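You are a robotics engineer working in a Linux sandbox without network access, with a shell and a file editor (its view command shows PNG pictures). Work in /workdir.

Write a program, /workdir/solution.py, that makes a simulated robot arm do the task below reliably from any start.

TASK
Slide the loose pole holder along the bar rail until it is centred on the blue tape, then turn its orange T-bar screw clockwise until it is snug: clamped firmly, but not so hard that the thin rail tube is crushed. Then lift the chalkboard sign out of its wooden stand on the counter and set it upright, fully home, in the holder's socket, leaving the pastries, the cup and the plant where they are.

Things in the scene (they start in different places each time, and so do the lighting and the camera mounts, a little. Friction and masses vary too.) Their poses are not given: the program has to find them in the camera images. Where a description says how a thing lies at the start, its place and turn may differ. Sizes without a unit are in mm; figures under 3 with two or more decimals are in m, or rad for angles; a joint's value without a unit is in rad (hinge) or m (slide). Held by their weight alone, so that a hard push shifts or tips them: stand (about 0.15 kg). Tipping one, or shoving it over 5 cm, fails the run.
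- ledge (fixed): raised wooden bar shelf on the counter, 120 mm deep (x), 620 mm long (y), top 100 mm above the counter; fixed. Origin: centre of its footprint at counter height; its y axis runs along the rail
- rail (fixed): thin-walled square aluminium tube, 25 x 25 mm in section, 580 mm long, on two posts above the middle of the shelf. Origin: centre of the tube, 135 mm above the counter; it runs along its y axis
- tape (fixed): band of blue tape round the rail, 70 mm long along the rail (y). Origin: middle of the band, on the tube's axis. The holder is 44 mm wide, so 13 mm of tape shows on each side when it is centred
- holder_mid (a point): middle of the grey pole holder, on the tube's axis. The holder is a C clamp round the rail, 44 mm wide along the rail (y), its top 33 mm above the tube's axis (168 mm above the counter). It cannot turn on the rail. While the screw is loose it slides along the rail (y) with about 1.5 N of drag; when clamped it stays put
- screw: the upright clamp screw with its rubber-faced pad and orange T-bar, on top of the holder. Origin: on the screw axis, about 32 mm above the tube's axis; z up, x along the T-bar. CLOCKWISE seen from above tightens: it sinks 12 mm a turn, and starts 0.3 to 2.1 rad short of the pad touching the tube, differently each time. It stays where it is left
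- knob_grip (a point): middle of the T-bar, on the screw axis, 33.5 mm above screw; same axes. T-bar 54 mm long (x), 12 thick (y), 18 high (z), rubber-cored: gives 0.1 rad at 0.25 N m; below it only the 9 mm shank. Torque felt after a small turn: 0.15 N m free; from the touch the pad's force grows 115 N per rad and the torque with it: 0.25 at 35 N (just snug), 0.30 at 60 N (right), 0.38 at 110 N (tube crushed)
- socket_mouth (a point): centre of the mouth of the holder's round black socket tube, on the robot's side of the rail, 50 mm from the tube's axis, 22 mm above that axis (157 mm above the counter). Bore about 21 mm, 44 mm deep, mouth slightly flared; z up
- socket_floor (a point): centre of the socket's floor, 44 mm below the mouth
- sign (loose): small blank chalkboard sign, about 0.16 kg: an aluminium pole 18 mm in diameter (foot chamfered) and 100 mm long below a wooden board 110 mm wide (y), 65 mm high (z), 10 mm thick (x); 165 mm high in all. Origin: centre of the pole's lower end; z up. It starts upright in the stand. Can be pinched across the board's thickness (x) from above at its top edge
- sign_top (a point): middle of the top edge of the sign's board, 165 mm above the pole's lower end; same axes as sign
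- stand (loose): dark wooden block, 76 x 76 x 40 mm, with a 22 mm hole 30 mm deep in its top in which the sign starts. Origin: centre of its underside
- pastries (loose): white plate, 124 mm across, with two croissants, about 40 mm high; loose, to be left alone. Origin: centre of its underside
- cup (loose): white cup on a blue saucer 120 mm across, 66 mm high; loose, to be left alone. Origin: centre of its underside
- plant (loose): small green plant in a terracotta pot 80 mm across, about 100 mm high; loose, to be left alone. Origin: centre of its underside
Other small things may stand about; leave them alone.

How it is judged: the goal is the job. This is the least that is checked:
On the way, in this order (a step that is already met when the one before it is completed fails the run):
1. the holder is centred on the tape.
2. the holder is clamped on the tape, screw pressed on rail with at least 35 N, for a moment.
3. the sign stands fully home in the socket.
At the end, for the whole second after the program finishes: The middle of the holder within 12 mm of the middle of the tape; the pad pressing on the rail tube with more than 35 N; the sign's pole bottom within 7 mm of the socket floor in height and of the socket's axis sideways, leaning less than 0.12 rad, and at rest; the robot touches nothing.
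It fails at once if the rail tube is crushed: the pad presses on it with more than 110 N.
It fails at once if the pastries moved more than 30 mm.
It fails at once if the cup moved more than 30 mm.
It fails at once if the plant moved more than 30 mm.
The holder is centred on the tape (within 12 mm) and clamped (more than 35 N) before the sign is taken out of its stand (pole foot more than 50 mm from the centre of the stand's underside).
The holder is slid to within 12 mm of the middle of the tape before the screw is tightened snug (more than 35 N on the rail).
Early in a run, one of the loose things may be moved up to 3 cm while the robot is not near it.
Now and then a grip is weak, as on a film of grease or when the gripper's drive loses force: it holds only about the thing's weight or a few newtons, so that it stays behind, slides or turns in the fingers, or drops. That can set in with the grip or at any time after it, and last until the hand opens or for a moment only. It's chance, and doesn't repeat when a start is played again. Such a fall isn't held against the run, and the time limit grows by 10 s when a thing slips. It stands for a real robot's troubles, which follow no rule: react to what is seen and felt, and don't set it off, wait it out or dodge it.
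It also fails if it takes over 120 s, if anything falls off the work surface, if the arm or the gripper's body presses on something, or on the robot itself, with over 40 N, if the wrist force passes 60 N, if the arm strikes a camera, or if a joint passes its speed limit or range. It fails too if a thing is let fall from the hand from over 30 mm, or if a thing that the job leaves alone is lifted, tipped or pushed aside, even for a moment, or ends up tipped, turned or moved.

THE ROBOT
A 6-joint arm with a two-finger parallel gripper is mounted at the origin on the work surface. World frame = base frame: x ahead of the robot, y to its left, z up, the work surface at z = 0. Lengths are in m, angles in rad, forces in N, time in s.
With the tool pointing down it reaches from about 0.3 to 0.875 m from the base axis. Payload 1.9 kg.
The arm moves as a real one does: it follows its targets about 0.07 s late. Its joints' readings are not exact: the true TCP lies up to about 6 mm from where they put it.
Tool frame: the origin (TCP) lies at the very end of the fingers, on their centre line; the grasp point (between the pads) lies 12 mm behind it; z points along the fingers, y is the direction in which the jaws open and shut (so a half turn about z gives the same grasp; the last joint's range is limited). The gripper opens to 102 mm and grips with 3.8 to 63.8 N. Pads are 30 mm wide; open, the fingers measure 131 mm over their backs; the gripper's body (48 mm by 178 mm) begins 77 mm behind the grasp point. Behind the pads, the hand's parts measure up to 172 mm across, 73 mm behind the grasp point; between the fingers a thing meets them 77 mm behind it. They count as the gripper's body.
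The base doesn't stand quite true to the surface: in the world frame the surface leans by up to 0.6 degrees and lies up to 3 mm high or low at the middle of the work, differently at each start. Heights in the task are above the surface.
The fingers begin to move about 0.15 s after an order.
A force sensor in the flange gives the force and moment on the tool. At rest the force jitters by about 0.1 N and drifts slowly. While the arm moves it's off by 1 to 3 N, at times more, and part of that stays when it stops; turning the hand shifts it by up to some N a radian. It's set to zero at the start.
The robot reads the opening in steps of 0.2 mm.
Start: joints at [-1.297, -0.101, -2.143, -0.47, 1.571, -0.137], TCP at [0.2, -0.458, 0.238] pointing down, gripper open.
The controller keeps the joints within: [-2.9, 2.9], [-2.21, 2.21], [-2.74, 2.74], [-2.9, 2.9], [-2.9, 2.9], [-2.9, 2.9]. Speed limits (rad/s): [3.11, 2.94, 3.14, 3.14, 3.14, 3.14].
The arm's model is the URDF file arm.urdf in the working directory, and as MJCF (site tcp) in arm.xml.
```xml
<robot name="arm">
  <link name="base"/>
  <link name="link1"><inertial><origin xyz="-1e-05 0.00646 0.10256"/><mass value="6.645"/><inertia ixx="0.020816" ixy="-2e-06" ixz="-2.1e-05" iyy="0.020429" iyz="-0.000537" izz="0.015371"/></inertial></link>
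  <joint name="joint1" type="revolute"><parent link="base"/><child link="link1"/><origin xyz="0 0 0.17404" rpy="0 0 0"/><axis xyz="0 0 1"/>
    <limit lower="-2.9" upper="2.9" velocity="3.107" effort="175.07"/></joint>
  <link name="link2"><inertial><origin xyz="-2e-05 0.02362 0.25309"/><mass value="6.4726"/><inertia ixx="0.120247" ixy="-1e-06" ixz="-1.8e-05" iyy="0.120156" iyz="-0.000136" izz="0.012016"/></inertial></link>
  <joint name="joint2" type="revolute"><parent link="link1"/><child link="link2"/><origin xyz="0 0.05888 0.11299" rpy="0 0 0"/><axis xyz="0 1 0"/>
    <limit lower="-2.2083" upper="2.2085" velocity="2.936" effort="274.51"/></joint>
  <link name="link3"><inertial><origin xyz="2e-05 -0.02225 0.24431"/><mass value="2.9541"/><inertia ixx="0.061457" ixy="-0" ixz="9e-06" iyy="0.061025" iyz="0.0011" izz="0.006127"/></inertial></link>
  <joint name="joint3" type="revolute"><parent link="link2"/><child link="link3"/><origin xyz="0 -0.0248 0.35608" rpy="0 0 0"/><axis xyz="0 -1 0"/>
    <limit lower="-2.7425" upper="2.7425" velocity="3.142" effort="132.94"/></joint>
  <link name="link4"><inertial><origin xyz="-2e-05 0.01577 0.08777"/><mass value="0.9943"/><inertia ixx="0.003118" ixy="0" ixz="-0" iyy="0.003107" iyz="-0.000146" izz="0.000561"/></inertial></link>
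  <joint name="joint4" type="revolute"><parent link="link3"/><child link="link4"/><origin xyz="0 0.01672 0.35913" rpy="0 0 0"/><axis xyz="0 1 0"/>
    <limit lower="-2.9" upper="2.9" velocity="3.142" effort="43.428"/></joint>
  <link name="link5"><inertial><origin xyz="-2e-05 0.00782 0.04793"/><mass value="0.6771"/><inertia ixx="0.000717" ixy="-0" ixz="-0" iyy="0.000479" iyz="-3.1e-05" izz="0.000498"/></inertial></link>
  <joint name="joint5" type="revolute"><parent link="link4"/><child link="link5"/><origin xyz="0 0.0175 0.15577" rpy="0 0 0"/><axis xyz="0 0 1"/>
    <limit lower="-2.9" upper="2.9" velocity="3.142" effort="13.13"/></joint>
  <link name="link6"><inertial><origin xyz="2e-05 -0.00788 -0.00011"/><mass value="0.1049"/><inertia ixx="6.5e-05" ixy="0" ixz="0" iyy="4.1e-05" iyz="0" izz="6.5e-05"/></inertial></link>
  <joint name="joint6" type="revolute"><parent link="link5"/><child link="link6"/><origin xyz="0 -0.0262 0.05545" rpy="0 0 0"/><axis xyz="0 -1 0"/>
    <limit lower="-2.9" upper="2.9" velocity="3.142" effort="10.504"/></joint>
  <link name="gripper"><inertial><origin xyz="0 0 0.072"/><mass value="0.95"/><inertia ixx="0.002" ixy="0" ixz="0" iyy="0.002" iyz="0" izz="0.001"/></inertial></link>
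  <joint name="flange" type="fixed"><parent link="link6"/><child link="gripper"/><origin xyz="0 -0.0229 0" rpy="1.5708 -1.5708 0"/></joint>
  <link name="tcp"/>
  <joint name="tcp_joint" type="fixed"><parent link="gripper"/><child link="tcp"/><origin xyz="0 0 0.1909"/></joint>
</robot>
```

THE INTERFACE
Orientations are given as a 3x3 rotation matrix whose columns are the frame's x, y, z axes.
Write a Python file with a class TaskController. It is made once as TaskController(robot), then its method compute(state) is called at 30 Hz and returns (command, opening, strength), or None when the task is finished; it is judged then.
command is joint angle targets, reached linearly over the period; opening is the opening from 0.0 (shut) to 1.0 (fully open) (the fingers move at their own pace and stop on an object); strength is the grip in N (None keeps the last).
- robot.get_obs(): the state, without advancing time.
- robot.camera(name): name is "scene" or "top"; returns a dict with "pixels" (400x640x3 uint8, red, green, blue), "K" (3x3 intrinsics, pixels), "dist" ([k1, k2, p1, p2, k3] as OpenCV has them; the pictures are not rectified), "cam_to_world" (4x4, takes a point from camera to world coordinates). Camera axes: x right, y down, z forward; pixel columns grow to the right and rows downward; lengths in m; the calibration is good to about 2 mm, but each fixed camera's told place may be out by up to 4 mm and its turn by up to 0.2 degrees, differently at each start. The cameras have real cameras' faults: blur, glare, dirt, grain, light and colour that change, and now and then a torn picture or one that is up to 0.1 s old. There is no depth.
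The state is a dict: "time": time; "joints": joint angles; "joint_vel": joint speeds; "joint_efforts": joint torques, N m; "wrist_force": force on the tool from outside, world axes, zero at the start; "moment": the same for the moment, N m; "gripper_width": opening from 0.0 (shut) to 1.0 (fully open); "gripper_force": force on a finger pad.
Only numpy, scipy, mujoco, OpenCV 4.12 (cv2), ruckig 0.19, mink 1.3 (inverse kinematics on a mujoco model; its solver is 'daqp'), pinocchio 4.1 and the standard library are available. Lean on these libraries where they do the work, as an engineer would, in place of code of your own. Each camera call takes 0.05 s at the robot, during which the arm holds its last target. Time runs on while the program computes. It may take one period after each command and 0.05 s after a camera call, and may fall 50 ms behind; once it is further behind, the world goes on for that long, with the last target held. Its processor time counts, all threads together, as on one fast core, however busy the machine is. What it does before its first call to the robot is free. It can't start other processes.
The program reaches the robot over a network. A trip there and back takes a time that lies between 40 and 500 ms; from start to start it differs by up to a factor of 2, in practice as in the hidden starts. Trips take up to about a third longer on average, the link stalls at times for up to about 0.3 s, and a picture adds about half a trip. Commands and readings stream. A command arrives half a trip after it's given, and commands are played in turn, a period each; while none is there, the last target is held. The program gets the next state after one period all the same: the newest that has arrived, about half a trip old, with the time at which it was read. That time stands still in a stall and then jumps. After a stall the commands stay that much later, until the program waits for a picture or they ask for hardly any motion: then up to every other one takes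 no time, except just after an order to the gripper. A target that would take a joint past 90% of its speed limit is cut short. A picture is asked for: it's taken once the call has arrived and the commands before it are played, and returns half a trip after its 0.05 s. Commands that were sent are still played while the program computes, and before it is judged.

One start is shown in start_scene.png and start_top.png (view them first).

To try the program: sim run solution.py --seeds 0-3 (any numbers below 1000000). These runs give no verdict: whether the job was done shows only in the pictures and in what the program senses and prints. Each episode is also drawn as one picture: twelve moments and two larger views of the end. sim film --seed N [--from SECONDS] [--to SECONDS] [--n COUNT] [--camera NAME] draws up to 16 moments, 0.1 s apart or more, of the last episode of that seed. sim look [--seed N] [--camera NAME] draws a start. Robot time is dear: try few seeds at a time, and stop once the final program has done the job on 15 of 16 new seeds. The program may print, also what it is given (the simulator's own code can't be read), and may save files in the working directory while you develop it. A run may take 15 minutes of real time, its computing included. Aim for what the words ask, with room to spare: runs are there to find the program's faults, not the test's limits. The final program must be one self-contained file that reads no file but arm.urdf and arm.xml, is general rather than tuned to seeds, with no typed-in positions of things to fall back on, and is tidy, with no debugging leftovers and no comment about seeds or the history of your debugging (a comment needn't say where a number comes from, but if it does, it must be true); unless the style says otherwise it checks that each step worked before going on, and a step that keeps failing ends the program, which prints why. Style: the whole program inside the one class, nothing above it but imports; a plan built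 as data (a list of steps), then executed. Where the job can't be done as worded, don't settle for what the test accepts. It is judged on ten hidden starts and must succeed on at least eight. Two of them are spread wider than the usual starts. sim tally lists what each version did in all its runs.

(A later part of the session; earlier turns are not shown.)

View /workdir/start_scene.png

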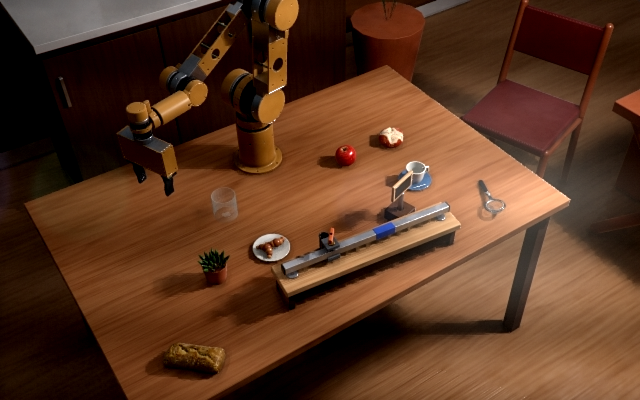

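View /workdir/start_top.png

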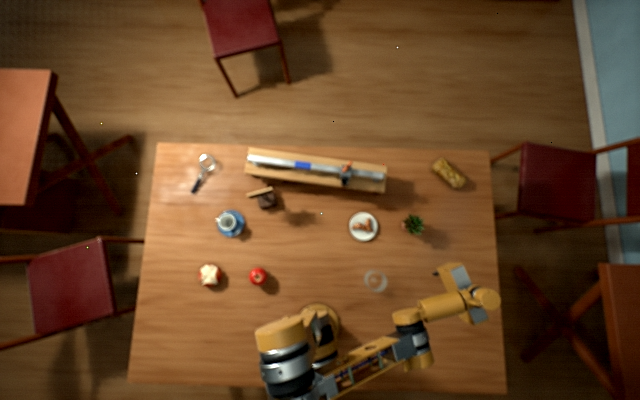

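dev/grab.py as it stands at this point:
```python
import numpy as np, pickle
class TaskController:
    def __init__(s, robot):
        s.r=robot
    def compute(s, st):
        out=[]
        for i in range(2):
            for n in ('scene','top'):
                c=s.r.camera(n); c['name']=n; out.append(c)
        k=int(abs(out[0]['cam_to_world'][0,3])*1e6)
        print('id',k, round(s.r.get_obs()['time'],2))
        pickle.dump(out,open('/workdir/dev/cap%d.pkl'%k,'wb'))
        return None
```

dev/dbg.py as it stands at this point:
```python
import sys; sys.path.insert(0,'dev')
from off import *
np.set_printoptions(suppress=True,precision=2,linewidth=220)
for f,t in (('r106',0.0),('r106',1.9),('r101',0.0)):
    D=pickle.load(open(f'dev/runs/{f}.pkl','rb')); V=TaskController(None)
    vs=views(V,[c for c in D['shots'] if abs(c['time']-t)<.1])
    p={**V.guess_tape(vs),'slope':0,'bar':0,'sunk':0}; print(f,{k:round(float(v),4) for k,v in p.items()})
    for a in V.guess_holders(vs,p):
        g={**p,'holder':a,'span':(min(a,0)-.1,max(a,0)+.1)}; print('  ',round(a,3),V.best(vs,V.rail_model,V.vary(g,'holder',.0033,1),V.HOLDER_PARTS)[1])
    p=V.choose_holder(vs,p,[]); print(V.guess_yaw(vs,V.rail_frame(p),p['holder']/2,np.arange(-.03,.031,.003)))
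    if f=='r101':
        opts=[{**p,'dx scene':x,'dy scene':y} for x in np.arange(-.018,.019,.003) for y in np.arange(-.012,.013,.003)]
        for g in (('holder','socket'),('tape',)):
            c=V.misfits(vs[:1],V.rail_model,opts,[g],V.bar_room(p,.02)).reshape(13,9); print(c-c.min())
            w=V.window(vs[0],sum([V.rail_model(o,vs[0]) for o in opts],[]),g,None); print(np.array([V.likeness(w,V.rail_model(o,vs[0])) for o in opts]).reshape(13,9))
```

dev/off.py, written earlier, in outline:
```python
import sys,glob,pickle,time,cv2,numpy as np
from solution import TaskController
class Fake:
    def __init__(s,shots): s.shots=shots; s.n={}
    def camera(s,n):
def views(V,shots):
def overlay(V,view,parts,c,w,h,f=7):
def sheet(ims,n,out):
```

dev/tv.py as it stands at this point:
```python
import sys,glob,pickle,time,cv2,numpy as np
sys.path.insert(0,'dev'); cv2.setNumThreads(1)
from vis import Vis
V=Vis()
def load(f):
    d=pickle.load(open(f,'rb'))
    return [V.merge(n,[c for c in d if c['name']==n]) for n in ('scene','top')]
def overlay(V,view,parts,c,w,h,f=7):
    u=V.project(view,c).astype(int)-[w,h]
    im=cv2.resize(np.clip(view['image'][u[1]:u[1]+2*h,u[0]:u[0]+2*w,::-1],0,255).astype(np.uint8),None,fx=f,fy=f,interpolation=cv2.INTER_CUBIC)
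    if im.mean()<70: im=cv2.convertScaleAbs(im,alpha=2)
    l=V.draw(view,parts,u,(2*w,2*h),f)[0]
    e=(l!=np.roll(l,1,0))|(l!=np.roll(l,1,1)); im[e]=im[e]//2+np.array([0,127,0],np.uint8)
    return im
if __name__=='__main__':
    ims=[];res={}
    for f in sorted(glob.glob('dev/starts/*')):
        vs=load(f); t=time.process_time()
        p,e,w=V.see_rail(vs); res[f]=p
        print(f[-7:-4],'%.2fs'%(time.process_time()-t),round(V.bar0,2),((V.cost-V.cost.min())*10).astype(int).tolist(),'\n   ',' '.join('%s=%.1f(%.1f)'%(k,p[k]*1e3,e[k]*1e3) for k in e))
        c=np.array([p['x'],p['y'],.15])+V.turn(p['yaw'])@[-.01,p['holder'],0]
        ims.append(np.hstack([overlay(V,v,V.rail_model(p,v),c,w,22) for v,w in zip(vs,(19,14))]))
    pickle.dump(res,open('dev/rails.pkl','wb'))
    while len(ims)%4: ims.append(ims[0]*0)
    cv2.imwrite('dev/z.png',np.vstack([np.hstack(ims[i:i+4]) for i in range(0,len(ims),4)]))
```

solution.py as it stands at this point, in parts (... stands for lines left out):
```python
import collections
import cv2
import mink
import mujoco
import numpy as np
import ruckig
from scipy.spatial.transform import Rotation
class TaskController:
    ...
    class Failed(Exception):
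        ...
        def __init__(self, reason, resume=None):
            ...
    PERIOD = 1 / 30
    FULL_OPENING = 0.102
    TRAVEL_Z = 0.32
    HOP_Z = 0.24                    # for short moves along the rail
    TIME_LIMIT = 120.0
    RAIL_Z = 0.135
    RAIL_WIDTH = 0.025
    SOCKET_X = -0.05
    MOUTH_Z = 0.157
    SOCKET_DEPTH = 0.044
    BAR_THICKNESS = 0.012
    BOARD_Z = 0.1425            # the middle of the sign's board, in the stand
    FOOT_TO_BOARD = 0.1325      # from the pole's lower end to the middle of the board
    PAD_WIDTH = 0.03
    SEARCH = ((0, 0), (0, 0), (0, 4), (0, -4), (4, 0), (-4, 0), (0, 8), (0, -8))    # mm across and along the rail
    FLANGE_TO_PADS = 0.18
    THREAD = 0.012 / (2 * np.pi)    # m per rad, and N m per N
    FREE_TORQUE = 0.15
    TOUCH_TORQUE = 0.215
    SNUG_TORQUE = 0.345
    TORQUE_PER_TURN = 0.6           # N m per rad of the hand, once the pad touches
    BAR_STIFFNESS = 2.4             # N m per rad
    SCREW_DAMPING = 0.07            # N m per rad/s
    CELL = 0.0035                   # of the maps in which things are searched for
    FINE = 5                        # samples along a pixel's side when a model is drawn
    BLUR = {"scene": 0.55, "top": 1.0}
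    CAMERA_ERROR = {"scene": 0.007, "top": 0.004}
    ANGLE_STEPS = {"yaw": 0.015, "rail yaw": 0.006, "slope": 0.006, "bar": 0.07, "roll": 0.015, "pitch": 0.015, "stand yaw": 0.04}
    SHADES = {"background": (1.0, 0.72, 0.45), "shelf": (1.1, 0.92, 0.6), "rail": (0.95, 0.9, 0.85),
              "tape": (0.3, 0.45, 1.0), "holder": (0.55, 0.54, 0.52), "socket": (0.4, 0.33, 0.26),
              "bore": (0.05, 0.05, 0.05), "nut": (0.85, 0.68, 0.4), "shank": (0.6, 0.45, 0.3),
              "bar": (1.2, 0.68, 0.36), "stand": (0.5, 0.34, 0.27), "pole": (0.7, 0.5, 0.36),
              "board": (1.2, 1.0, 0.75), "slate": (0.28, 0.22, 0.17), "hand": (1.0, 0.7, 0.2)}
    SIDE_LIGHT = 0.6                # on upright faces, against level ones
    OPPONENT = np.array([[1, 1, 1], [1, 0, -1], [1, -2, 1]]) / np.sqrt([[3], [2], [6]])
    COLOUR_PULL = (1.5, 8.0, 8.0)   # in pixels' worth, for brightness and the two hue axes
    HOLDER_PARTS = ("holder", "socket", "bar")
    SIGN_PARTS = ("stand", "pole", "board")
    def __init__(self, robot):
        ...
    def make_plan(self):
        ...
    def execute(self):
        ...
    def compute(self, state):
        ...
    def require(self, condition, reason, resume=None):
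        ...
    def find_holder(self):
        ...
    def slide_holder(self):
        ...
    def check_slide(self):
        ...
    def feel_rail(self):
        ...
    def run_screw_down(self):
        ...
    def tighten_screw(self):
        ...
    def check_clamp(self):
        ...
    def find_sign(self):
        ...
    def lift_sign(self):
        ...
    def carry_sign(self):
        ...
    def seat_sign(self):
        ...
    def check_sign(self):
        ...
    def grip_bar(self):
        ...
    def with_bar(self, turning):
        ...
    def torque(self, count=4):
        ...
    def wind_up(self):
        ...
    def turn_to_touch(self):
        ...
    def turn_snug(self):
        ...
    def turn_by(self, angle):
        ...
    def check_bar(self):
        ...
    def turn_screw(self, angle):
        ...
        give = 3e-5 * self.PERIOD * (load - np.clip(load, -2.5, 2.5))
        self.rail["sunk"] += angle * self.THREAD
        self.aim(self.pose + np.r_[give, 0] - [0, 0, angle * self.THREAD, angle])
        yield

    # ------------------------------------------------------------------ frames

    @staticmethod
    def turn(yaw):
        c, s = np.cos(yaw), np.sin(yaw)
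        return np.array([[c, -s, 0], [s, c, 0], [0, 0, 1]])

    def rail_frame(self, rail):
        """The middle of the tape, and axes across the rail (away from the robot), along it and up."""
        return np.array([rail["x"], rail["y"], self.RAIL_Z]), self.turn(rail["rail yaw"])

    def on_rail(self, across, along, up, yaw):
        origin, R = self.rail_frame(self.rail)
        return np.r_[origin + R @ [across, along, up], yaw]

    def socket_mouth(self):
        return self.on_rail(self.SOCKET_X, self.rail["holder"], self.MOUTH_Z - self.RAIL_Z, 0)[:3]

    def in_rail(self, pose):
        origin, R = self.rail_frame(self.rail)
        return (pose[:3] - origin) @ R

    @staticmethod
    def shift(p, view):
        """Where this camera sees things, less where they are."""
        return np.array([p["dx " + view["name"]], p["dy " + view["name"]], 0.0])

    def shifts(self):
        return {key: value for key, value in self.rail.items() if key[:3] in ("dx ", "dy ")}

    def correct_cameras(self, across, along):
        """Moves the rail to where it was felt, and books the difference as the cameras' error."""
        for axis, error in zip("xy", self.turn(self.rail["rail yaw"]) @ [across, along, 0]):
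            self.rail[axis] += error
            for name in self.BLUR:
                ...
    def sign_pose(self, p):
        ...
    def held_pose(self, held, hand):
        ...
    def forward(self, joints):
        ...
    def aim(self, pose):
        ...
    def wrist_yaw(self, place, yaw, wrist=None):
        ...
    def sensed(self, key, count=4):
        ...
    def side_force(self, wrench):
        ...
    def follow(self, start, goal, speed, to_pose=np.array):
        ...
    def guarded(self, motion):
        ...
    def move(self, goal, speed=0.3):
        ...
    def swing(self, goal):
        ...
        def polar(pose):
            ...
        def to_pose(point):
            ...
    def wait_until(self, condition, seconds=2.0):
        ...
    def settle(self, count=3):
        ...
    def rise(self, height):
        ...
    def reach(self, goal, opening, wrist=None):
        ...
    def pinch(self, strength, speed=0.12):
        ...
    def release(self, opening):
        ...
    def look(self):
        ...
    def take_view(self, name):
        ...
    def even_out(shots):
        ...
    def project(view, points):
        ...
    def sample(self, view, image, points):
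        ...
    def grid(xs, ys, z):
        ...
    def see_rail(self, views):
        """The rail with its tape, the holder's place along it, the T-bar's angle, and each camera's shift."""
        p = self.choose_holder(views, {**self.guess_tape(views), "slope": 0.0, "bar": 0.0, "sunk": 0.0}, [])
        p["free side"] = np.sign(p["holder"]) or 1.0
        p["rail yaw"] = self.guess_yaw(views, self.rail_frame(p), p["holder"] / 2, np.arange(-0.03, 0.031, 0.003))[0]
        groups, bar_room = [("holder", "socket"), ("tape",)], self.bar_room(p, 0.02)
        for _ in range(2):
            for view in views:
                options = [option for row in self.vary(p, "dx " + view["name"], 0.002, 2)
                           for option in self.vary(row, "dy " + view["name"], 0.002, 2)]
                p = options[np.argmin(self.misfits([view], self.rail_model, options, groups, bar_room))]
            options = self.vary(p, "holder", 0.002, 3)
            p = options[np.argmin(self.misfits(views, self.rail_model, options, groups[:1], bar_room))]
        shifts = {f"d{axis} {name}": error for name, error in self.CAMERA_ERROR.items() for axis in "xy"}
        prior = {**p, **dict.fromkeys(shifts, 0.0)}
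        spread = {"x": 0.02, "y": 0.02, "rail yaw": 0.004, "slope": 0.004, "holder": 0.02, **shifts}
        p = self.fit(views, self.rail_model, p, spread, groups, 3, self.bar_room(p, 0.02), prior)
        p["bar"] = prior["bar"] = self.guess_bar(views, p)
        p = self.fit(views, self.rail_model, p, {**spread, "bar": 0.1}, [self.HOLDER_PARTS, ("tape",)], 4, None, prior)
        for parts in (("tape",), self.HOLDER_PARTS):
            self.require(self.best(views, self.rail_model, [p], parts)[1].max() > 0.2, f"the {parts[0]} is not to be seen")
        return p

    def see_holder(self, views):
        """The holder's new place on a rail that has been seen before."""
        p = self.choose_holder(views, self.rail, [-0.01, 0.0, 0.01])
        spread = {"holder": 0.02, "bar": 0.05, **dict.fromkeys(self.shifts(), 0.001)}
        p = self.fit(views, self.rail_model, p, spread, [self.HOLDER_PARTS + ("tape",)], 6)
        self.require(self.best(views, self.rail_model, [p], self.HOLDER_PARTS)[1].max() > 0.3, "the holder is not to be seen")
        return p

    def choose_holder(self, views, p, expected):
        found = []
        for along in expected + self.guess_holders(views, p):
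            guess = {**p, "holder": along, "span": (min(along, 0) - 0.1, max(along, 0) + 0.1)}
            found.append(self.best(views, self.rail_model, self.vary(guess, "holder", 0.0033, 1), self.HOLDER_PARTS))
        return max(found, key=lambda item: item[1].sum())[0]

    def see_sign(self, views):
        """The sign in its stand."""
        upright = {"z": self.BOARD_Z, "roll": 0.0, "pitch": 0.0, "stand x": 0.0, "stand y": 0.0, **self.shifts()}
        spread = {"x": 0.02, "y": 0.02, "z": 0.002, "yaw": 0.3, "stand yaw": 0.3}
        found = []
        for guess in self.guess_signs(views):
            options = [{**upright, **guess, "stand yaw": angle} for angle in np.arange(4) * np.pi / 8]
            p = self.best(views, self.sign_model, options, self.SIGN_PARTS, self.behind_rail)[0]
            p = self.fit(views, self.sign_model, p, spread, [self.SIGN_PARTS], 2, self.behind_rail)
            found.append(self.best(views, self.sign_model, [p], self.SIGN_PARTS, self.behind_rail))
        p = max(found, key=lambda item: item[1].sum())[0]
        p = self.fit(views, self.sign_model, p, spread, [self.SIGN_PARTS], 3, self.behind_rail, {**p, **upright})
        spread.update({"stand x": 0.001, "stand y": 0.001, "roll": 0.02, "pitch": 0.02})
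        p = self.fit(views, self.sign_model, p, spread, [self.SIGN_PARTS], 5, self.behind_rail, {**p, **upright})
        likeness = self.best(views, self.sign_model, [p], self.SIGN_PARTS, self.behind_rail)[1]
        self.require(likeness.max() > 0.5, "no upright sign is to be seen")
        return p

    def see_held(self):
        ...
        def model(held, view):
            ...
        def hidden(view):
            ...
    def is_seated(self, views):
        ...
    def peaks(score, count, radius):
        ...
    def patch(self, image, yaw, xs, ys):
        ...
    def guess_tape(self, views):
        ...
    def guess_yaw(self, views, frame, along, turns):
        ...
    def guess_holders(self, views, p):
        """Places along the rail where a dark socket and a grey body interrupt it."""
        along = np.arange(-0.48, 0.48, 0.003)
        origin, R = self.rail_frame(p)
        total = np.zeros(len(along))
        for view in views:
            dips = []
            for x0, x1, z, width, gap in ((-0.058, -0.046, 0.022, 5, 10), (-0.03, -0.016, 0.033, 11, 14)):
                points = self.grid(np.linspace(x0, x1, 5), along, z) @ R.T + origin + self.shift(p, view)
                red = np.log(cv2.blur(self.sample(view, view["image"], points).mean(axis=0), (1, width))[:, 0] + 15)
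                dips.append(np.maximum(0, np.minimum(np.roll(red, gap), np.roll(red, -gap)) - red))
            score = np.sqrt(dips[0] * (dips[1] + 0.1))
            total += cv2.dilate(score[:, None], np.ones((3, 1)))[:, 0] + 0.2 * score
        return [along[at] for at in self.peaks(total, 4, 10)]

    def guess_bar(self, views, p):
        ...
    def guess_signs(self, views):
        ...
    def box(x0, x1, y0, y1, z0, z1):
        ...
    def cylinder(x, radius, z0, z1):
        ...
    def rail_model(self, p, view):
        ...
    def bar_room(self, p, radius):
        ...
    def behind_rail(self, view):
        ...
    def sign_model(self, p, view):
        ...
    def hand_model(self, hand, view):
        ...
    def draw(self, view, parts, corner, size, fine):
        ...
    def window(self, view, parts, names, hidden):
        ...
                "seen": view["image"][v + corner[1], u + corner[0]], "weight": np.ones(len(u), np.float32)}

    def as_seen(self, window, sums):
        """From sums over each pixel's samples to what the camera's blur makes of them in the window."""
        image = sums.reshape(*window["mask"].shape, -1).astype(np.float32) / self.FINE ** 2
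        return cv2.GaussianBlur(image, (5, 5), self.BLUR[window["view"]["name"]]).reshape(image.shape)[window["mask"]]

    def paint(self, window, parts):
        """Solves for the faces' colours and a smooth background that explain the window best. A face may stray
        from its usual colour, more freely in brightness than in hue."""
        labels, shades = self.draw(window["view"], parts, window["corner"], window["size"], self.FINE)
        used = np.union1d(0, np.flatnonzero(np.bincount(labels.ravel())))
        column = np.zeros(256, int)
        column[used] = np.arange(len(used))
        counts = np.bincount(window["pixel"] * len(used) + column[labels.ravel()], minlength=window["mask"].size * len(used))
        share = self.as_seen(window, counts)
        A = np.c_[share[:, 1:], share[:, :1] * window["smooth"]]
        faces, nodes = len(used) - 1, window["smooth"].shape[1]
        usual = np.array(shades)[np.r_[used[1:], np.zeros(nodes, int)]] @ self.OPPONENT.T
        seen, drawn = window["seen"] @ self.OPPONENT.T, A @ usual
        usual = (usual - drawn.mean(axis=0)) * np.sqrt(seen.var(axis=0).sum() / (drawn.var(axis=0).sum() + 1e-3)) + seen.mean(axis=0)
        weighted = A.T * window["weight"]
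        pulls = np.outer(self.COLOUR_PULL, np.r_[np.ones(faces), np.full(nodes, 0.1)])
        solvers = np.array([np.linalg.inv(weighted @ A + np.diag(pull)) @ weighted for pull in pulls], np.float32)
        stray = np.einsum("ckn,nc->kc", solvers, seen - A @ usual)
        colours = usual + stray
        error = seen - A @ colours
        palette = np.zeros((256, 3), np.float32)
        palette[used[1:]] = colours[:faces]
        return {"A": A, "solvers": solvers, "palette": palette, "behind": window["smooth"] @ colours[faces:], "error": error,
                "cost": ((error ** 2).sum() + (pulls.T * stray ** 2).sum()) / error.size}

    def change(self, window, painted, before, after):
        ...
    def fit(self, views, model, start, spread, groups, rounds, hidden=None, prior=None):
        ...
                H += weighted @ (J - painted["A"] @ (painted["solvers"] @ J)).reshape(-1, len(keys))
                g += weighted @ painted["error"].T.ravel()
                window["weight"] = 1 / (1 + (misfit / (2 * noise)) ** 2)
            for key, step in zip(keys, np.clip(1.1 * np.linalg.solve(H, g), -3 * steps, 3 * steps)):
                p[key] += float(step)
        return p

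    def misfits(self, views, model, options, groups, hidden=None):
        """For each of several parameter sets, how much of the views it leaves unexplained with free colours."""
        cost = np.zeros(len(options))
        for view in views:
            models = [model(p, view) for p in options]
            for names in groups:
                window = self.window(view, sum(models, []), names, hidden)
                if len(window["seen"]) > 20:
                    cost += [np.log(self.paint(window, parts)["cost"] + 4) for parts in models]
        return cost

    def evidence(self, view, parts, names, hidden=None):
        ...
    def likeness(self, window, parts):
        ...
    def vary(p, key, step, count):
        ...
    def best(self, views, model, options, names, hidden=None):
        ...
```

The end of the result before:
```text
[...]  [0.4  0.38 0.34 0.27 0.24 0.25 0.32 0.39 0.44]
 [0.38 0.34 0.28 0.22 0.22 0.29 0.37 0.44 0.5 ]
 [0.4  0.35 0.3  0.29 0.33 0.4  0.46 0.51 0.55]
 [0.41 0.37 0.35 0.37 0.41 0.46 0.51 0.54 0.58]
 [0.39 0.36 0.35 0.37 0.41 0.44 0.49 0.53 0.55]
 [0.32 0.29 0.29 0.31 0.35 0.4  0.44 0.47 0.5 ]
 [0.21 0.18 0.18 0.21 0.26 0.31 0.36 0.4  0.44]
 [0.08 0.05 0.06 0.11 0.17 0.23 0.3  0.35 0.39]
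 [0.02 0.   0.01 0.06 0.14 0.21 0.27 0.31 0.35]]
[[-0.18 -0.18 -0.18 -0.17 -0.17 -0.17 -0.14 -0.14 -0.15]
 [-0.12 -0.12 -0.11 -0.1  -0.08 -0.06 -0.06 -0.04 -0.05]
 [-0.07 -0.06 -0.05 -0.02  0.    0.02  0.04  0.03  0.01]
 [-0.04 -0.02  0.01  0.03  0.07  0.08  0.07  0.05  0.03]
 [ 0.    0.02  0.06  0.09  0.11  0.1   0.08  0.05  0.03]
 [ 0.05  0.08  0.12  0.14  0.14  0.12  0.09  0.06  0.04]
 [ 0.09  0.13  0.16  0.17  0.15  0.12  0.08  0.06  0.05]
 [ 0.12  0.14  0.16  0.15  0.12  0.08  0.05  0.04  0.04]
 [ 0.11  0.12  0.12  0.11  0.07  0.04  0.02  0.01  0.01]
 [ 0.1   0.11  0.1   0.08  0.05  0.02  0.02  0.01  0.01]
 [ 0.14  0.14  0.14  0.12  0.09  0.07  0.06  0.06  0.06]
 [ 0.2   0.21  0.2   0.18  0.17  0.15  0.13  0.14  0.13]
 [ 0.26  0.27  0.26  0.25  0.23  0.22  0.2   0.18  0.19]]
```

```bash
cd /workdir; sim run dev/grab.py --seeds 200-223 > dev/o.txt; python3 - <<'E'
import re,os,pickle
t=open('dev/o.txt').read()
for s,k in re.findall(r'seed (\d+):.*?id (\d+)',t,re.S): os.rename(f'dev/cap{k}.pkl',f'dev/starts/s{int(s):02d}.pkl')
for s in range(100,108):
    D=pickle.load(open(f'dev/runs/r{s}.pkl','rb')); pickle.dump([c for c in D['shots'] if c['time']<.01],open(f'dev/starts/s{s}.pkl','wb'))
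s=open('solution.py').read()
def rep(a,b,new):
    global s
    i=s.index(a); j=s.index(b,i); s=s[:i]+new+s[j:]
def sub(a,b):
    global s
    assert a in s,a
    s=s.replace(a,b)
rep("        usual = np.array(shades)","        weighted = A.T",'''        usual = self.exposed(np.array(shades)[np.r_[used[1:], np.zeros(nodes, int)]], A, window["seen"]) @ self.OPPONENT.T
        seen = window["seen"] @ self.OPPONENT.T
''')
sub('''    def paint(self''','''    @staticmethod
    def exposed(shades, share, seen):
        """The shades as this picture would show them, glare and all: its histograms are matched channel by channel."""
        drawn, seen = np.sort(share @ shades, axis=0), np.sort(seen, axis=0)
        ranks = [(np.searchsorted(d, s - 0.02) + np.searchsorted(d, s + 0.02)) // 2 for d, s in zip(drawn.T, shades.T)]
        return np.take_along_axis(seen, np.minimum(np.transpose(ranks), len(seen) - 1), axis=0)

    def paint(self''')
sub('self.vary(guess, "holder", 0.0033, 1)','self.vary(guess, "holder", 0.0035, 3)')
open('solution.py','w').write(s)
E
export OMP_NUM_THREADS=1 OPENBLAS_NUM_THREADS=1; python3 dev/dbg.py | tail -53 | sed -n '1,14p;28,40p'; python3 dev/off.py | sed 's/rail yaw/ry/; s/ scene/s/g; s/holder/h/'
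```

```text
(np.float64(0.0200000000000009), np.float64(0.16852959617972374))
[[0.82 0.81 0.78 0.74 0.71 0.67 0.63 0.61 0.64]
 [0.79 0.77 0.73 0.69 0.67 0.66 0.61 0.6  0.64]
 [0.72 0.67 0.62 0.57 0.59 0.59 0.55 0.57 0.65]
 [0.6  0.53 0.45 0.41 0.45 0.46 0.48 0.55 0.62]
 [0.46 0.37 0.25 0.22 0.24 0.31 0.41 0.5  0.57]
 [0.34 0.24 0.15 0.07 0.06 0.22 0.38 0.48 0.56]
 [0.32 0.27 0.19 0.09 0.1  0.28 0.41 0.49 0.56]
 [0.32 0.3  0.24 0.16 0.21 0.32 0.38 0.45 0.52]
 [0.26 0.25 0.19 0.17 0.23 0.27 0.32 0.38 0.46]
 [0.16 0.13 0.08 0.12 0.16 0.19 0.23 0.3  0.38]
 [0.05 0.   0.01 0.05 0.06 0.1  0.16 0.24 0.32]
 [0.02 0.   0.02 0.02 0.04 0.1  0.17 0.25 0.32]
 [0.06 0.06 0.08 0.08 0.1  0.16 0.23 0.3  0.37]]
[[0.49 0.49 0.49 0.49 0.48 0.47 0.45 0.45 0.45]
 [0.48 0.48 0.47 0.46 0.45 0.43 0.41 0.41 0.43]
 [0.46 0.45 0.44 0.42 0.4  0.37 0.36 0.38 0.42]
 [0.44 0.43 0.4  0.37 0.33 0.3  0.33 0.38 0.43]
 [0.4  0.38 0.34 0.27 0.23 0.25 0.31 0.38 0.43]
 [0.37 0.34 0.27 0.21 0.21 0.28 0.36 0.43 0.48]
 [0.39 0.34 0.29 0.28 0.32 0.38 0.45 0.5  0.54]
 [0.4  0.36 0.34 0.36 0.4  0.45 0.49 0.53 0.57]
 [0.38 0.35 0.34 0.36 0.4  0.44 0.48 0.52 0.54]
 [0.32 0.29 0.28 0.31 0.34 0.39 0.43 0.46 0.49]
 [0.2  0.18 0.17 0.21 0.25 0.3  0.35 0.39 0.43]
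 [0.08 0.05 0.06 0.1  0.16 0.23 0.29 0.33 0.38]
 [0.02 0.   0.01 0.06 0.13 0.2  0.26 0.3  0.33]]
/s00 2.3s 1.0s x=666.1 y=24.7 ry=-123.5 slope=0.9 h=-147.1 bar=150.3 dxs=-12.8 dys=7.0 [0.58 0.71][0.47 0.59] | x=538 y=-58 z=142 yaw=-291 roll=-2 pitch=2 [0.8  0.68]
/s01 2.5s 1.1s x=657.9 y=236.9 ry=107.3 slope=-1.4 h=56.4 bar=-1328.3 dxs=2.4 dys=-4.1 [0.52 0.69][0.17 0.32] | x=437 y=207 z=141 yaw=-321 roll=-5 pitch=41 [0.65 0.67]
/s02 2.2s 1.2s x=634.1 y=94.4 ry=-93.3 slope=-2.2 h=-155.4 bar=-77.2 dxs=-3.2 dys=5.0 [0.38 0.87][0.54 0.56] | x=476 y=-57 z=143 yaw=338 roll=2 pitch=8 [0.79 0.74]
/s03 2.4s 1.0s x=693.9 y=108.8 ry=20.9 slope=-0.9 h=-209.3 bar=-489.3 dxs=2.8 dys=-0.4 [0.31 0.87][0.52 0.6 ] | x=491 y=229 z=142 yaw=215 roll=-7 pitch=-2 [0.66 0.78]
/s04 2.1s 1.0s x=622.8 y=41.1 ry=-98.6 slope=-5.0 h=-161.9 bar=-386.2 dxs=-4.5 dys=4.0 [0.57 0.91][0.44 0.65] | x=424 y=141 z=146 yaw=228 roll=-17 pitch=17 [0.86 0.82]
/s05 2.2s 1.1s x=630.3 y=159.4 ry=-48.2 slope=5.8 h=-124.4 bar=-189.1 dxs=0.3 dys=-2.0 [0.7  0.54][0.5  0.52] | x=386 y=-258 z=142 yaw=172 roll=-0 pitch=31 [0.76 0.71]
/s06 2.4s 1.0s x=625.3 y=65.0 ry=-23.3 slope=0.2 h=-248.4 bar=-766.4 dxs=0.5 dys=-0.6 [0.59 0.71][0.65 0.55] | x=516 y=-245 z=142 yaw=5 roll=-6 pitch=25 [0.87 0.57]
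/s07 2.1s 1.0s x=542.1 y=170.1 ry=-57.3 slope=4.0 h=-228.8 bar=-191.7 dxs=-3.7 dys=6.1 [0.48 0.7 ][0.44 0.55] | x=367 y=254 z=143 yaw=-10 roll=-4 pitch=12 [0.75 0.66]
/s08 2.2s 1.2s x=685.4 y=67.6 ry=65.3 slope=1.8 h=-178.7 bar=-199.2 dxs=8.3 dys=-0.6 [0.33 0.89][0.48 0.61] | x=480 y=211 z=139 yaw=-502 roll=-6 pitch=2 [0.7 0.7]
/s09 2.2s 1.0s x=571.1 y=52.0 ry=71.3 slope=-2.5 h=-143.8 bar=92.0 dxs=-3.2 dys=3.4 [0.58 0.07][0.47 0.35] | x=461 y=-71 z=142 yaw=-15 roll=-0 pitch=20 [0.79 0.48]
/s10 2.1s 1.0s x=619.4 y=-35.9 ry=-83.7 slope=-2.8 h=-135.4 bar=-177.8 dxs=5.0 dys=2.5 [0.56 0.83][0.46 0.64] | x=477 y=287 z=144 yaw=853 roll=17 pitch=9 [0.28 0.65]
s100 2.1s 1.2s x=558.8 y=220.8 ry=-112.2 slope=-6.7 h=-136.6 bar=-194.0 dxs=3.3 dys=6.4 [0.71 0.51][0.52 0.54] | x=443 y=189 z=143 yaw=-325 roll=7 pitch=21 [0.75 0.67]
s101 2.4s 1.1s x=665.0 y=134.1 ry=14.8 slope=-4.4 h=-182.3 bar=-532.8 dxs=14.4 dys=-5.3 [0.22 0.92][0.06 0.56] | x=531 y=148 z=158 yaw=300 roll=-14 pitch=-8 [0.67 0.84]
s102 2.2s 1.0s x=667.0 y=89.6 ry=-44.9 slope=7.3 h=-266.9 bar=-231.8 dxs=-6.8 dys=0.3 [0.59 0.86][0.59 0.74] | x=543 y=142 z=142 yaw=582 roll=-7 pitch=8 [0.89 0.83]
s103 2.2s 1.2s x=615.3 y=187.7 ry=88.4 slope=7.1 h=-195.8 bar=-763.1 dxs=8.2 dys=-9.9 [0.33 0.54][0.57 0.41] | x=468 y=-285 z=145 yaw=-154 roll=4 pitch=12 [0.85 0.68]
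s104 2.2s 1.2s x=681.3 y=163.9 ry=-86.8 slope=-0.2 h=-244.3 bar=-436.7 dxs=9.1 dys=-3.5 [0.63 0.87][0.59 0.65] | x=517 y=-296 z=143 yaw=-527 roll=-6 pitch=23 [0.72 0.74]
s105 2.2s 1.1s x=652.8 y=81.7 ry=0.3 slope=-4.0 h=-183.4 bar=-737.5 dxs=-10.3 dys=-2.1 [0.43 0.86][0.58 0.66] | x=472 y=-237 z=143 yaw=-209 roll=-3 pitch=18 [0.8  0.72]
s106 2.6s 1.1s x=563.3 y=104.3 ry=-4.7 slope=4.0 h=-149.3 bar=23.1 dxs=-1.2 dys=3.6 [0.4  0.54][0.49 0.56] | x=448 y=-146 z=142 yaw=-149 roll=12 pitch=14 [0.69 0.69]
s107 2.2s 1.1s x=628.1 y=40.9 ry=56.6 slope=1.4 h=-183.6 bar=-123.5 dxs=2.8 dys=1.7 [0.65 0.62][0.61 0.55] | x=460 y=35 z=140 yaw=-282 roll=-6 pitch=8 [0.74 0.67]
/s11 2.1s 1.0s x=515.3 y=49.6 ry=-111.3 slope=2.4 h=-230.7 bar=-273.0 dxs=1.8 dys=-2.0 [0.34 0.54][0.55 0.51] | x=365 y=230 z=144 yaw=-20 roll=-19 pitch=14 [0.84 0.13]
/s12 2.5s 1.2s x=685.9 y=181.4 ry=-85.9 slope=-4.5 h=-265.9 bar=-526.3 dxs=10.1 dys=-5.3 [-0.08  0.45][0.4  0.47] | x=394 y=-187 z=144 yaw=172 roll=-17 pitch=32 [0.65 0.73]
/s13 2.3s 1.1s x=693.7 y=152.2 ry=-61.0 slope=2.0 h=-236.7 bar=-770.5 dxs=3.3 dys=-2.5 [0.39 0.6 ][0.58 0.53] | x=396 y=-325 z=144 yaw=237 roll=-4 pitch=24 [0.77 0.7 ]
/s14 2.2s 1.0s x=671.2 y=22.7 ry=91.6 slope=-5.1 h=-148.2 bar=125.4 dxs=1.5 dys=2.2 [0.67 0.56][0.56 0.46] | x=514 y=261 z=144 yaw=85 roll=-0 pitch=6 [0.6  0.72]
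/s15 2.1s 1.2s x=549.4 y=154.8 ry=-96.9 slope=3.7 h=-146.2 bar=-833.6 dxs=6.7 dys=0.6 [0.55 0.49][0.36 0.5 ] | x=430 y=212 z=147 yaw=273 roll=5 pitch=11 [0.83 0.74]
s200 2.3s 1.0s x=671.1 y=11.1 ry=-77.8 slope=-5.5 h=-163.4 bar=-158.3 dxs=7.9 dys=0.8 [0.5  0.54][0.56 0.46] | x=367 y=307 z=143 yaw=293 roll=-15 pitch=7 [0.68 0.6 ]
s201 2.1s 1.1s x=672.5 y=194.8 ry=19.9 slope=0.3 h=-209.7 bar=-476.7 dxs=2.0 dys=0.3 [0.68 0.81][0.53 0.64] | x=413 y=156 z=141 yaw=-270 roll=1 pitch=19 [0.6  0.72]
s202 2.2s 1.1s x=626.6 y=-41.2 ry=49.0 slope=-7.7 h=-178.8 bar=-743.1 dxs=5.7 dys=-5.2 [0.56 0.81][0.49 0.61] | x=447 y=-270 z=143 yaw=-303 roll=-5 pitch=13 [0.85 0.54]
s203 2.2s 1.0s x=679.9 y=186.2 ry=-69.6 slope=-1.9 h=-237.6 bar=-440.0 dxs=19.4 dys=-8.0 [0.24 0.87][-0.07  0.56] | x=507 y=164 z=149 yaw=514 roll=-19 pitch=24 [0.06 0.79]
s204 2.2s 1.1s x=670.5 y=223.9 ry=-64.9 slope=-0.3 h=-226.1 bar=132.1 dxs=-5.0 dys=5.0 [0.65 0.82][0.52 0.64] | x=523 y=36 z=140 yaw=-657 roll=-1 pitch=-1 [0.82 0.72]
s205 2.2s 1.0s x=680.4 y=164.6 ry=-76.3 slope=-4.7 h=-123.4 bar=-526.1 dxs=-5.8 dys=1.7 [0.47 0.89][0.38 0.63] | x=466 y=124 z=144 yaw=188 roll=-8 pitch=9 [0.82 0.8 ]
s206 2.3s 1.1s x=697.6 y=91.2 ry=-42.2 slope=-2.9 h=-156.5 bar=-894.3 dxs=3.1 dys=-1.3 [0.63 0.77][0.52 0.58] | x=531 y=-221 z=142 yaw=-323 roll=-6 pitch=6 [0.76 0.68]
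s207 2.2s 1.0s x=646.2 y=35.6 ry=13.8 slope=-5.3 h=-193.4 bar=-496.5 dxs=15.9 dys=-5.3 [-0.06  0.5 ][-0.05  0.42] | x=525 y=-178 z=149 yaw=32 roll=10 pitch=52 [-0.14  0.58]
s208 2.2s 1.2s x=699.4 y=111.0 ry=13.3 slope=2.3 h=-148.6 bar=-901.7 dxs=2.2 dys=8.0 [0.77 0.76][0.57 0.54] | x=469 y=-285 z=141 yaw=37 roll=-1 pitch=17 [0.8  0.65]
s209 2.2s 1.1s x=715.9 y=-33.7 ry=-108.6 slope=3.8 h=-108.1 bar=-980.7 dxs=-2.2 dys=6.7 [0.64 0.48][0.32 0.44] | x=533 y=201 z=147 yaw=-390 roll=-13 pitch=32 [0.63 0.79]
s210 2.2s 1.0s x=617.2 y=248.3 ry=19.1 slope=-10.8 h=-229.3 bar=-987.1 dxs=15.3 dys=-0.8 [0.37 0.85][0.03 0.55] | x=505 y=130 z=134 yaw=-243 roll=-4 pitch=-2 [0.06 0.77]
s211 2.2s 1.1s x=669.5 y=7.9 ry=29.4 slope=-6.4 h=-124.4 bar=-75.3 dxs=6.8 dys=-4.0 [0.5  0.72][0.61 0.56] | x=553 y=-178 z=146 yaw=-252 roll=-11 pitch=34 [0.82 0.67]
s212 2.3s 1.1s x=670.2 y=112.1 ry=66.5 slope=0.2 h=-122.1 bar=-1029.3 dxs=3.6 dys=5.3 [0.69 0.31][0.41 0.29] | x=400 y=-163 z=153 yaw=277 roll=-16 pitch=35 [0.79 0.75]
s213 2.2s 1.1s x=694.4 y=-16.7 ry=-30.2 slope=0.2 h=-103.2 bar=-780.7 dxs=11.2 dys=-7.4 [0.59 0.54][0.57 0.43] | x=473 y=-118 z=146 yaw=256 roll=-12 pitch=14 [0.8  0.76]
s214 2.2s 1.1s x=613.2 y=148.9 ry=94.9 slope=-9.6 h=-142.2 bar=-130.7 dxs=2.3 dys=3.2 [0.42 0.88][0.54 0.61] | x=403 y=-223 z=142 yaw=155 roll=-4 pitch=7 [0.87 0.78]
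s215 2.2s 1.1s x=670.6 y=163.2 ry=81.4 slope=-4.6 h=-229.4 bar=-163.0 dxs=7.9 dys=5.6 [0.47 0.63][0.59 0.51] | x=459 y=-259 z=150 yaw=502 roll=-3 pitch=30 [0.76 0.7 ]
s216 2.1s 1.1s x=620.1 y=-33.2 ry=25.7 slope=-7.4 h=-160.7 bar=-338.3 dxs=-3.4 dys=-3.0 [0.75 0.54][0.64 0.44] | x=373 y=-236 z=145 yaw=-683 roll=-10 pitch=5 [0.81 0.75]
s217 2.2s 1.0s x=688.5 y=106.7 ry=38.2 slope=-7.3 h=-157.9 bar=-688.5 dxs=3.5 dys=1.4 [0.44 0.81][0.62 0.53] | x=492 y=-75 z=145 yaw=1079 roll=-5 pitch=28 [0.5  0.77]
s218 2.1s 1.1s x=640.5 y=98.1 ry=30.5 slope=-5.8 h=-156.7 bar=-407.4 dxs=-4.7 dys=10.2 [0.63 0.93][0.53 0.63] | x=388 y=170 z=143 yaw=-108 roll=-11 pitch=15 [0.76 0.79]
s219 2.2s 1.2s x=573.8 y=149.2 ry=112.9 slope=-2.1 h=-197.8 bar=62.1 dxs=4.5 dys=-0.8 [0.   0.77][0.23 0.6 ] | x=373 y=-275 z=144 yaw=-81 roll=4 pitch=12 [0.69 0.72]
s220 2.2s 1.1s x=584.8 y=153.3 ry=98.3 slope=0.5 h=-229.3 bar=-181.2 dxs=6.3 dys=3.6 [0.34 0.52][0.65 0.55] | x=396 y=-303 z=144 yaw=-134 roll=12 pitch=11 [0.89 0.74]
s221 2.2s 1.1s x=675.9 y=128.1 ry=41.5 slope=2.2 h=-172.1 bar=-904.4 dxs=10.9 dys=-6.6 [0.73 0.46][0.39 0.43] | x=489 y=-345 z=145 yaw=85 roll=1 pitch=29 [0.64 0.7 ]
s222 2.2s 1.1s x=651.4 y=27.7 ry=89.0 slope=-8.5 h=-198.0 bar=58.9 dxs=4.9 dys=2.4 [0.56 0.84][0.51 0.59] | x=462 y=-157 z=146 yaw=-127 roll=-13 pitch=19 [0.7  0.74]
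s223 2.1s 1.1s x=630.6 y=29.8 ry=-45.8 slope=-1.1 h=-224.4 bar=-878.7 dxs=5.6 dys=-2.0 [0.51 0.61][0.6  0.52] | x=343 y=-267 z=143 yaw=-1088 roll=-2 pitch=-3 [0.77 0.72]
```

```bash
cd /workdir; python3 - <<'E'
s=open('solution.py').read()
def rep(a,b,new):
    global s
    i=s.index(a); j=s.index(b,i); s=s[:i]+new+s[j:]
def sub(a,b):
    global s
    assert a in s,a
    s=s.replace(a,b)
rep('        groups, bar_room =','        shifts = {f"d{axis} {name}"','''        groups = [("holder", "socket"), ("tape",)]
        for view in views:
            p = self.align(view, p, groups, self.bar_room(p, 0.018))
        options = self.vary(p, "holder", 0.002, 3)
        p = options[np.argmin(self.misfits(views, self.rail_model, options, groups[:1], self.bar_room(p, 0.02)))]
''')
sub('''    def see_holder(''','''    def align(self, view, p, groups, hidden=None):
        """Searches for one camera's shift, coarsely and then finely. Its error is largest along its line of sight."""
        sight = self.rail_frame(p)[0] - view["eye"]
        R = self.turn(np.arctan2(sight[1], sight[0]))
        keys = "dx " + view["name"], "dy " + view["name"]
        reach = int(self.REACH * self.CAMERA_ERROR[view["name"]] / 0.004)
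        for middle, step, long, wide in ((self.shift(p, view) * self.MID, 0.004, reach, 2), (None, 0.002, 1, 1)):
            middle = self.shift(p, view) if middle is None else middle
            shifts = self.grid(np.arange(-long, long + 1), np.arange(-wide, wide + 1), 0.0).reshape(-1, 3) * step @ R.T + middle
            options = [{**p, **dict(zip(keys, shift))} for shift in shifts]
            cost = self.misfits([view], self.rail_model, options, groups[:1], hidden, self.LAM)
            cost += self.WT * self.misfits([view], self.rail_model, options, groups[1:], hidden, self.LAM)
            cost += self.PRI * (np.linalg.norm(shifts, axis=1) / self.CAMERA_ERROR[view["name"]]) ** 2
            p = options[np.argmin(cost)]
        return p

    LAM, WT, PRI, REACH, MID = 2.0, 0.5, 0.02, 3.0, 0.5

    def see_holder(''')
sub("def misfits(self, views, model, options, groups, hidden=None):","def misfits(self, views, model, options, groups, hidden=None, lam=0.0):")
sub('''["cost"] + 4) for parts in models]''','''["cost"] + 4) - (lam and lam * self.likeness(window, parts)) for parts in models]''')
rep("        found = []\n        for along in expected","    def see_sign",'''        found = []
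        for along, score in [(along, 1.0) for along in expected] + self.guess_holders(views, p):
            guess = {**p, "holder": along, "span": (min(along, 0) - 0.1, max(along, 0) + 0.1)}
            guess, likeness = self.best(views, self.rail_model, self.vary(guess, "holder", 0.0035, 3), self.HOLDER_PARTS)
            found.append((likeness.sum() + 0.3 * min(score, 1.0), guess))
        return max(found, key=lambda item: item[0])[1]

''')
sub("return [along[at] for at in self.peaks(total, 4, 10)]","return [(along[at], total[at]) for at in self.peaks(total, 4, 10)]")
sub("self.choose_holder(views, self.rail, [-0.01, 0.0, 0.01])","self.choose_holder(views, self.rail, [-0.008, 0.008])")
open('solution.py','w').write(s)
E
cat > dev/ev.py <<'E'
import sys; sys.path.insert(0,'dev')
from off import *
np.set_printoptions(suppress=True,precision=2,linewidth=220)
def run(a):
    f,opt=a; V=TaskController(None); V.__dict__.update(opt); V.require=lambda c,r:None
    vs=views(V,pickle.load(open(f,'rb'))); t=time.process_time(); p=V.rail=V.see_rail(vs); t=time.process_time()-t; s=V.see_sign(vs); L=lambda *a:V.best(vs,*a)[1]
    return np.r_[L(V.rail_model,[p],('tape',)),L(V.rail_model,[p],V.HOLDER_PARTS),L(V.sign_model,[s],V.SIGN_PARTS,V.behind_rail),(s['z']-.1425)*1e3,p['holder']*1e3,p['bar'],t]
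if __name__=='__main__':
    import multiprocessing as mp
    fs=sorted(glob.glob('dev/starts/*'))
    for opt in eval(sys.argv[1]):
        r=np.array(mp.Pool(4).map(run,[(f,opt) for f in fs])); print(opt,'mean',r.mean(0),'zstd %.2f'%r[:,6].std())
        for f,x in zip(fs,r):
            if min(x[2:6])<.25 or abs(x[6])>6.5 or x[7]>-90: print('   ',f[11:-4].ljust(5),x)
E
export OMP_NUM_THREADS=1 OPENBLAS_NUM_THREADS=1; python3 dev/ev.py "[dict(),dict(LAM=1),dict(LAM=4),dict(WT=0.15),dict(WT=1)]"
```

```text
{} mean [   0.51    0.69    0.5     0.55    0.72    0.69    0.95 -180.14   -0.41    2.78] zstd 2.45
    s11   [   0.34    0.55    0.55    0.52    0.83    0.15    1.51 -230.83   -0.28    2.72]
    s205  [   0.48    0.89   -0.06    0.62    0.2     0.15   -1.77 -123.86   -0.51    2.72]
    s212  [   0.69    0.33    0.42    0.34    0.79    0.77    7.7  -121.61   -1.03    2.73]
    s215  [   0.48    0.63    0.6     0.5     0.76    0.68    8.14 -229.57   -0.16    2.7 ]
    s219  [   0.      0.77    0.22    0.6     0.69    0.72    0.13 -197.6     0.06    2.65]
{'LAM': 1} mean [   0.51    0.69    0.46    0.55    0.72    0.67    2.04 -180.23   -0.42    2.72] zstd 4.58
    s02   [   0.51    0.87   -0.09    0.55    0.7     0.76   20.56 -155.62   -0.17    2.75]
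    s03   [   0.34    0.9     0.03    0.58    0.65    0.79   15.8  -213.57   -0.49    2.79]
    s04   [   0.42    0.92   -0.09    0.62    0.86   -0.35    7.1  -164.19   -0.45    2.71]
    s11   [   0.41    0.54   -0.      0.52    0.72    0.35   13.11 -230.6    -0.53    2.59]
    s205  [   0.48    0.89   -0.06    0.62    0.2     0.15   -1.77 -123.86   -0.51    2.71]
    s212  [   0.69    0.33    0.42    0.34    0.79    0.77    7.7  -121.61   -1.03    2.85]
    s215  [   0.47    0.62    0.59    0.49    0.76    0.68    8.22 -228.59   -0.15    2.88]
    s219  [   0.      0.77    0.22    0.6     0.69    0.72    0.13 -197.6     0.06    2.75]
{'LAM': 4} mean [   0.51    0.69    0.51    0.55    0.73    0.7     0.96 -180.09   -0.41    2.79] zstd 2.57
    s11   [   0.34    0.55    0.55    0.52    0.83    0.15    1.51 -230.83   -0.28    2.6 ]
    s12   [   0.08    0.5     0.39    0.47    0.65    0.73   -7.3  -266.47   -0.51    2.68]
    s212  [   0.69    0.34    0.43    0.36    0.79    0.77    7.55 -121.3    -1.02    2.8 ]
    s215  [   0.48    0.63    0.6     0.5     0.76    0.68    8.14 -229.57   -0.16    2.77]
    s219  [   0.      0.77    0.22    0.6     0.69    0.72    1.15 -197.81    0.05    2.92]
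{'WT': 0.15} mean [   0.51    0.69    0.51    0.55    0.74    0.7     1.38 -180.09   -0.41    2.79] zstd 3.61
    s11   [   0.33    0.54    0.56    0.52    0.84    0.15    1.21 -230.59   -0.27    2.73]
    s205  [   0.44    0.89   -0.03    0.62    0.78    0.82   19.47 -124.37   -0.51    2.66]
    s212  [   0.69    0.33    0.42    0.36    0.79    0.77    7.35 -121.09   -1.03    2.71]
    s215  [   0.47    0.62    0.59    0.49    0.76    0.68    8.42 -229.18   -0.15    2.67]
    s219  [   0.      0.77    0.22    0.6     0.69    0.72    0.13 -197.6     0.06    2.61]
{'WT': 1} mean [   0.51    0.69    0.46    0.55    0.72    0.69    2.17 -180.26   -0.42    2.61] zstd 4.64
    s02   [   0.5     0.87   -0.09    0.55    0.7     0.76   20.29 -155.75   -0.17    2.72]
    s03   [   0.34    0.88    0.03    0.58    0.65    0.78   16.29 -213.42   -0.47    2.7 ]
    s11   [   0.42    0.54    0.01    0.52    0.72    0.34   12.92 -230.66   -0.44    2.57]
    s205  [   0.48    0.89   -0.08    0.62    0.19    0.14   -3.35 -123.66   -0.5     2.58]
    s212  [   0.69    0.33    0.42    0.34    0.79    0.77    7.7  -121.61   -1.03    2.57]
    s215  [   0.48    0.63    0.6     0.5     0.76    0.68    8.14 -229.57   -0.16    2.57]
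    s219  [   0.      0.77    0.22    0.6     0.69    0.72    0.13 -197.6     0.06    2.51]
    s220  [   0.4     0.53    0.29    0.54    0.88    0.73   10.05 -232.74   -0.32    2.58]
```

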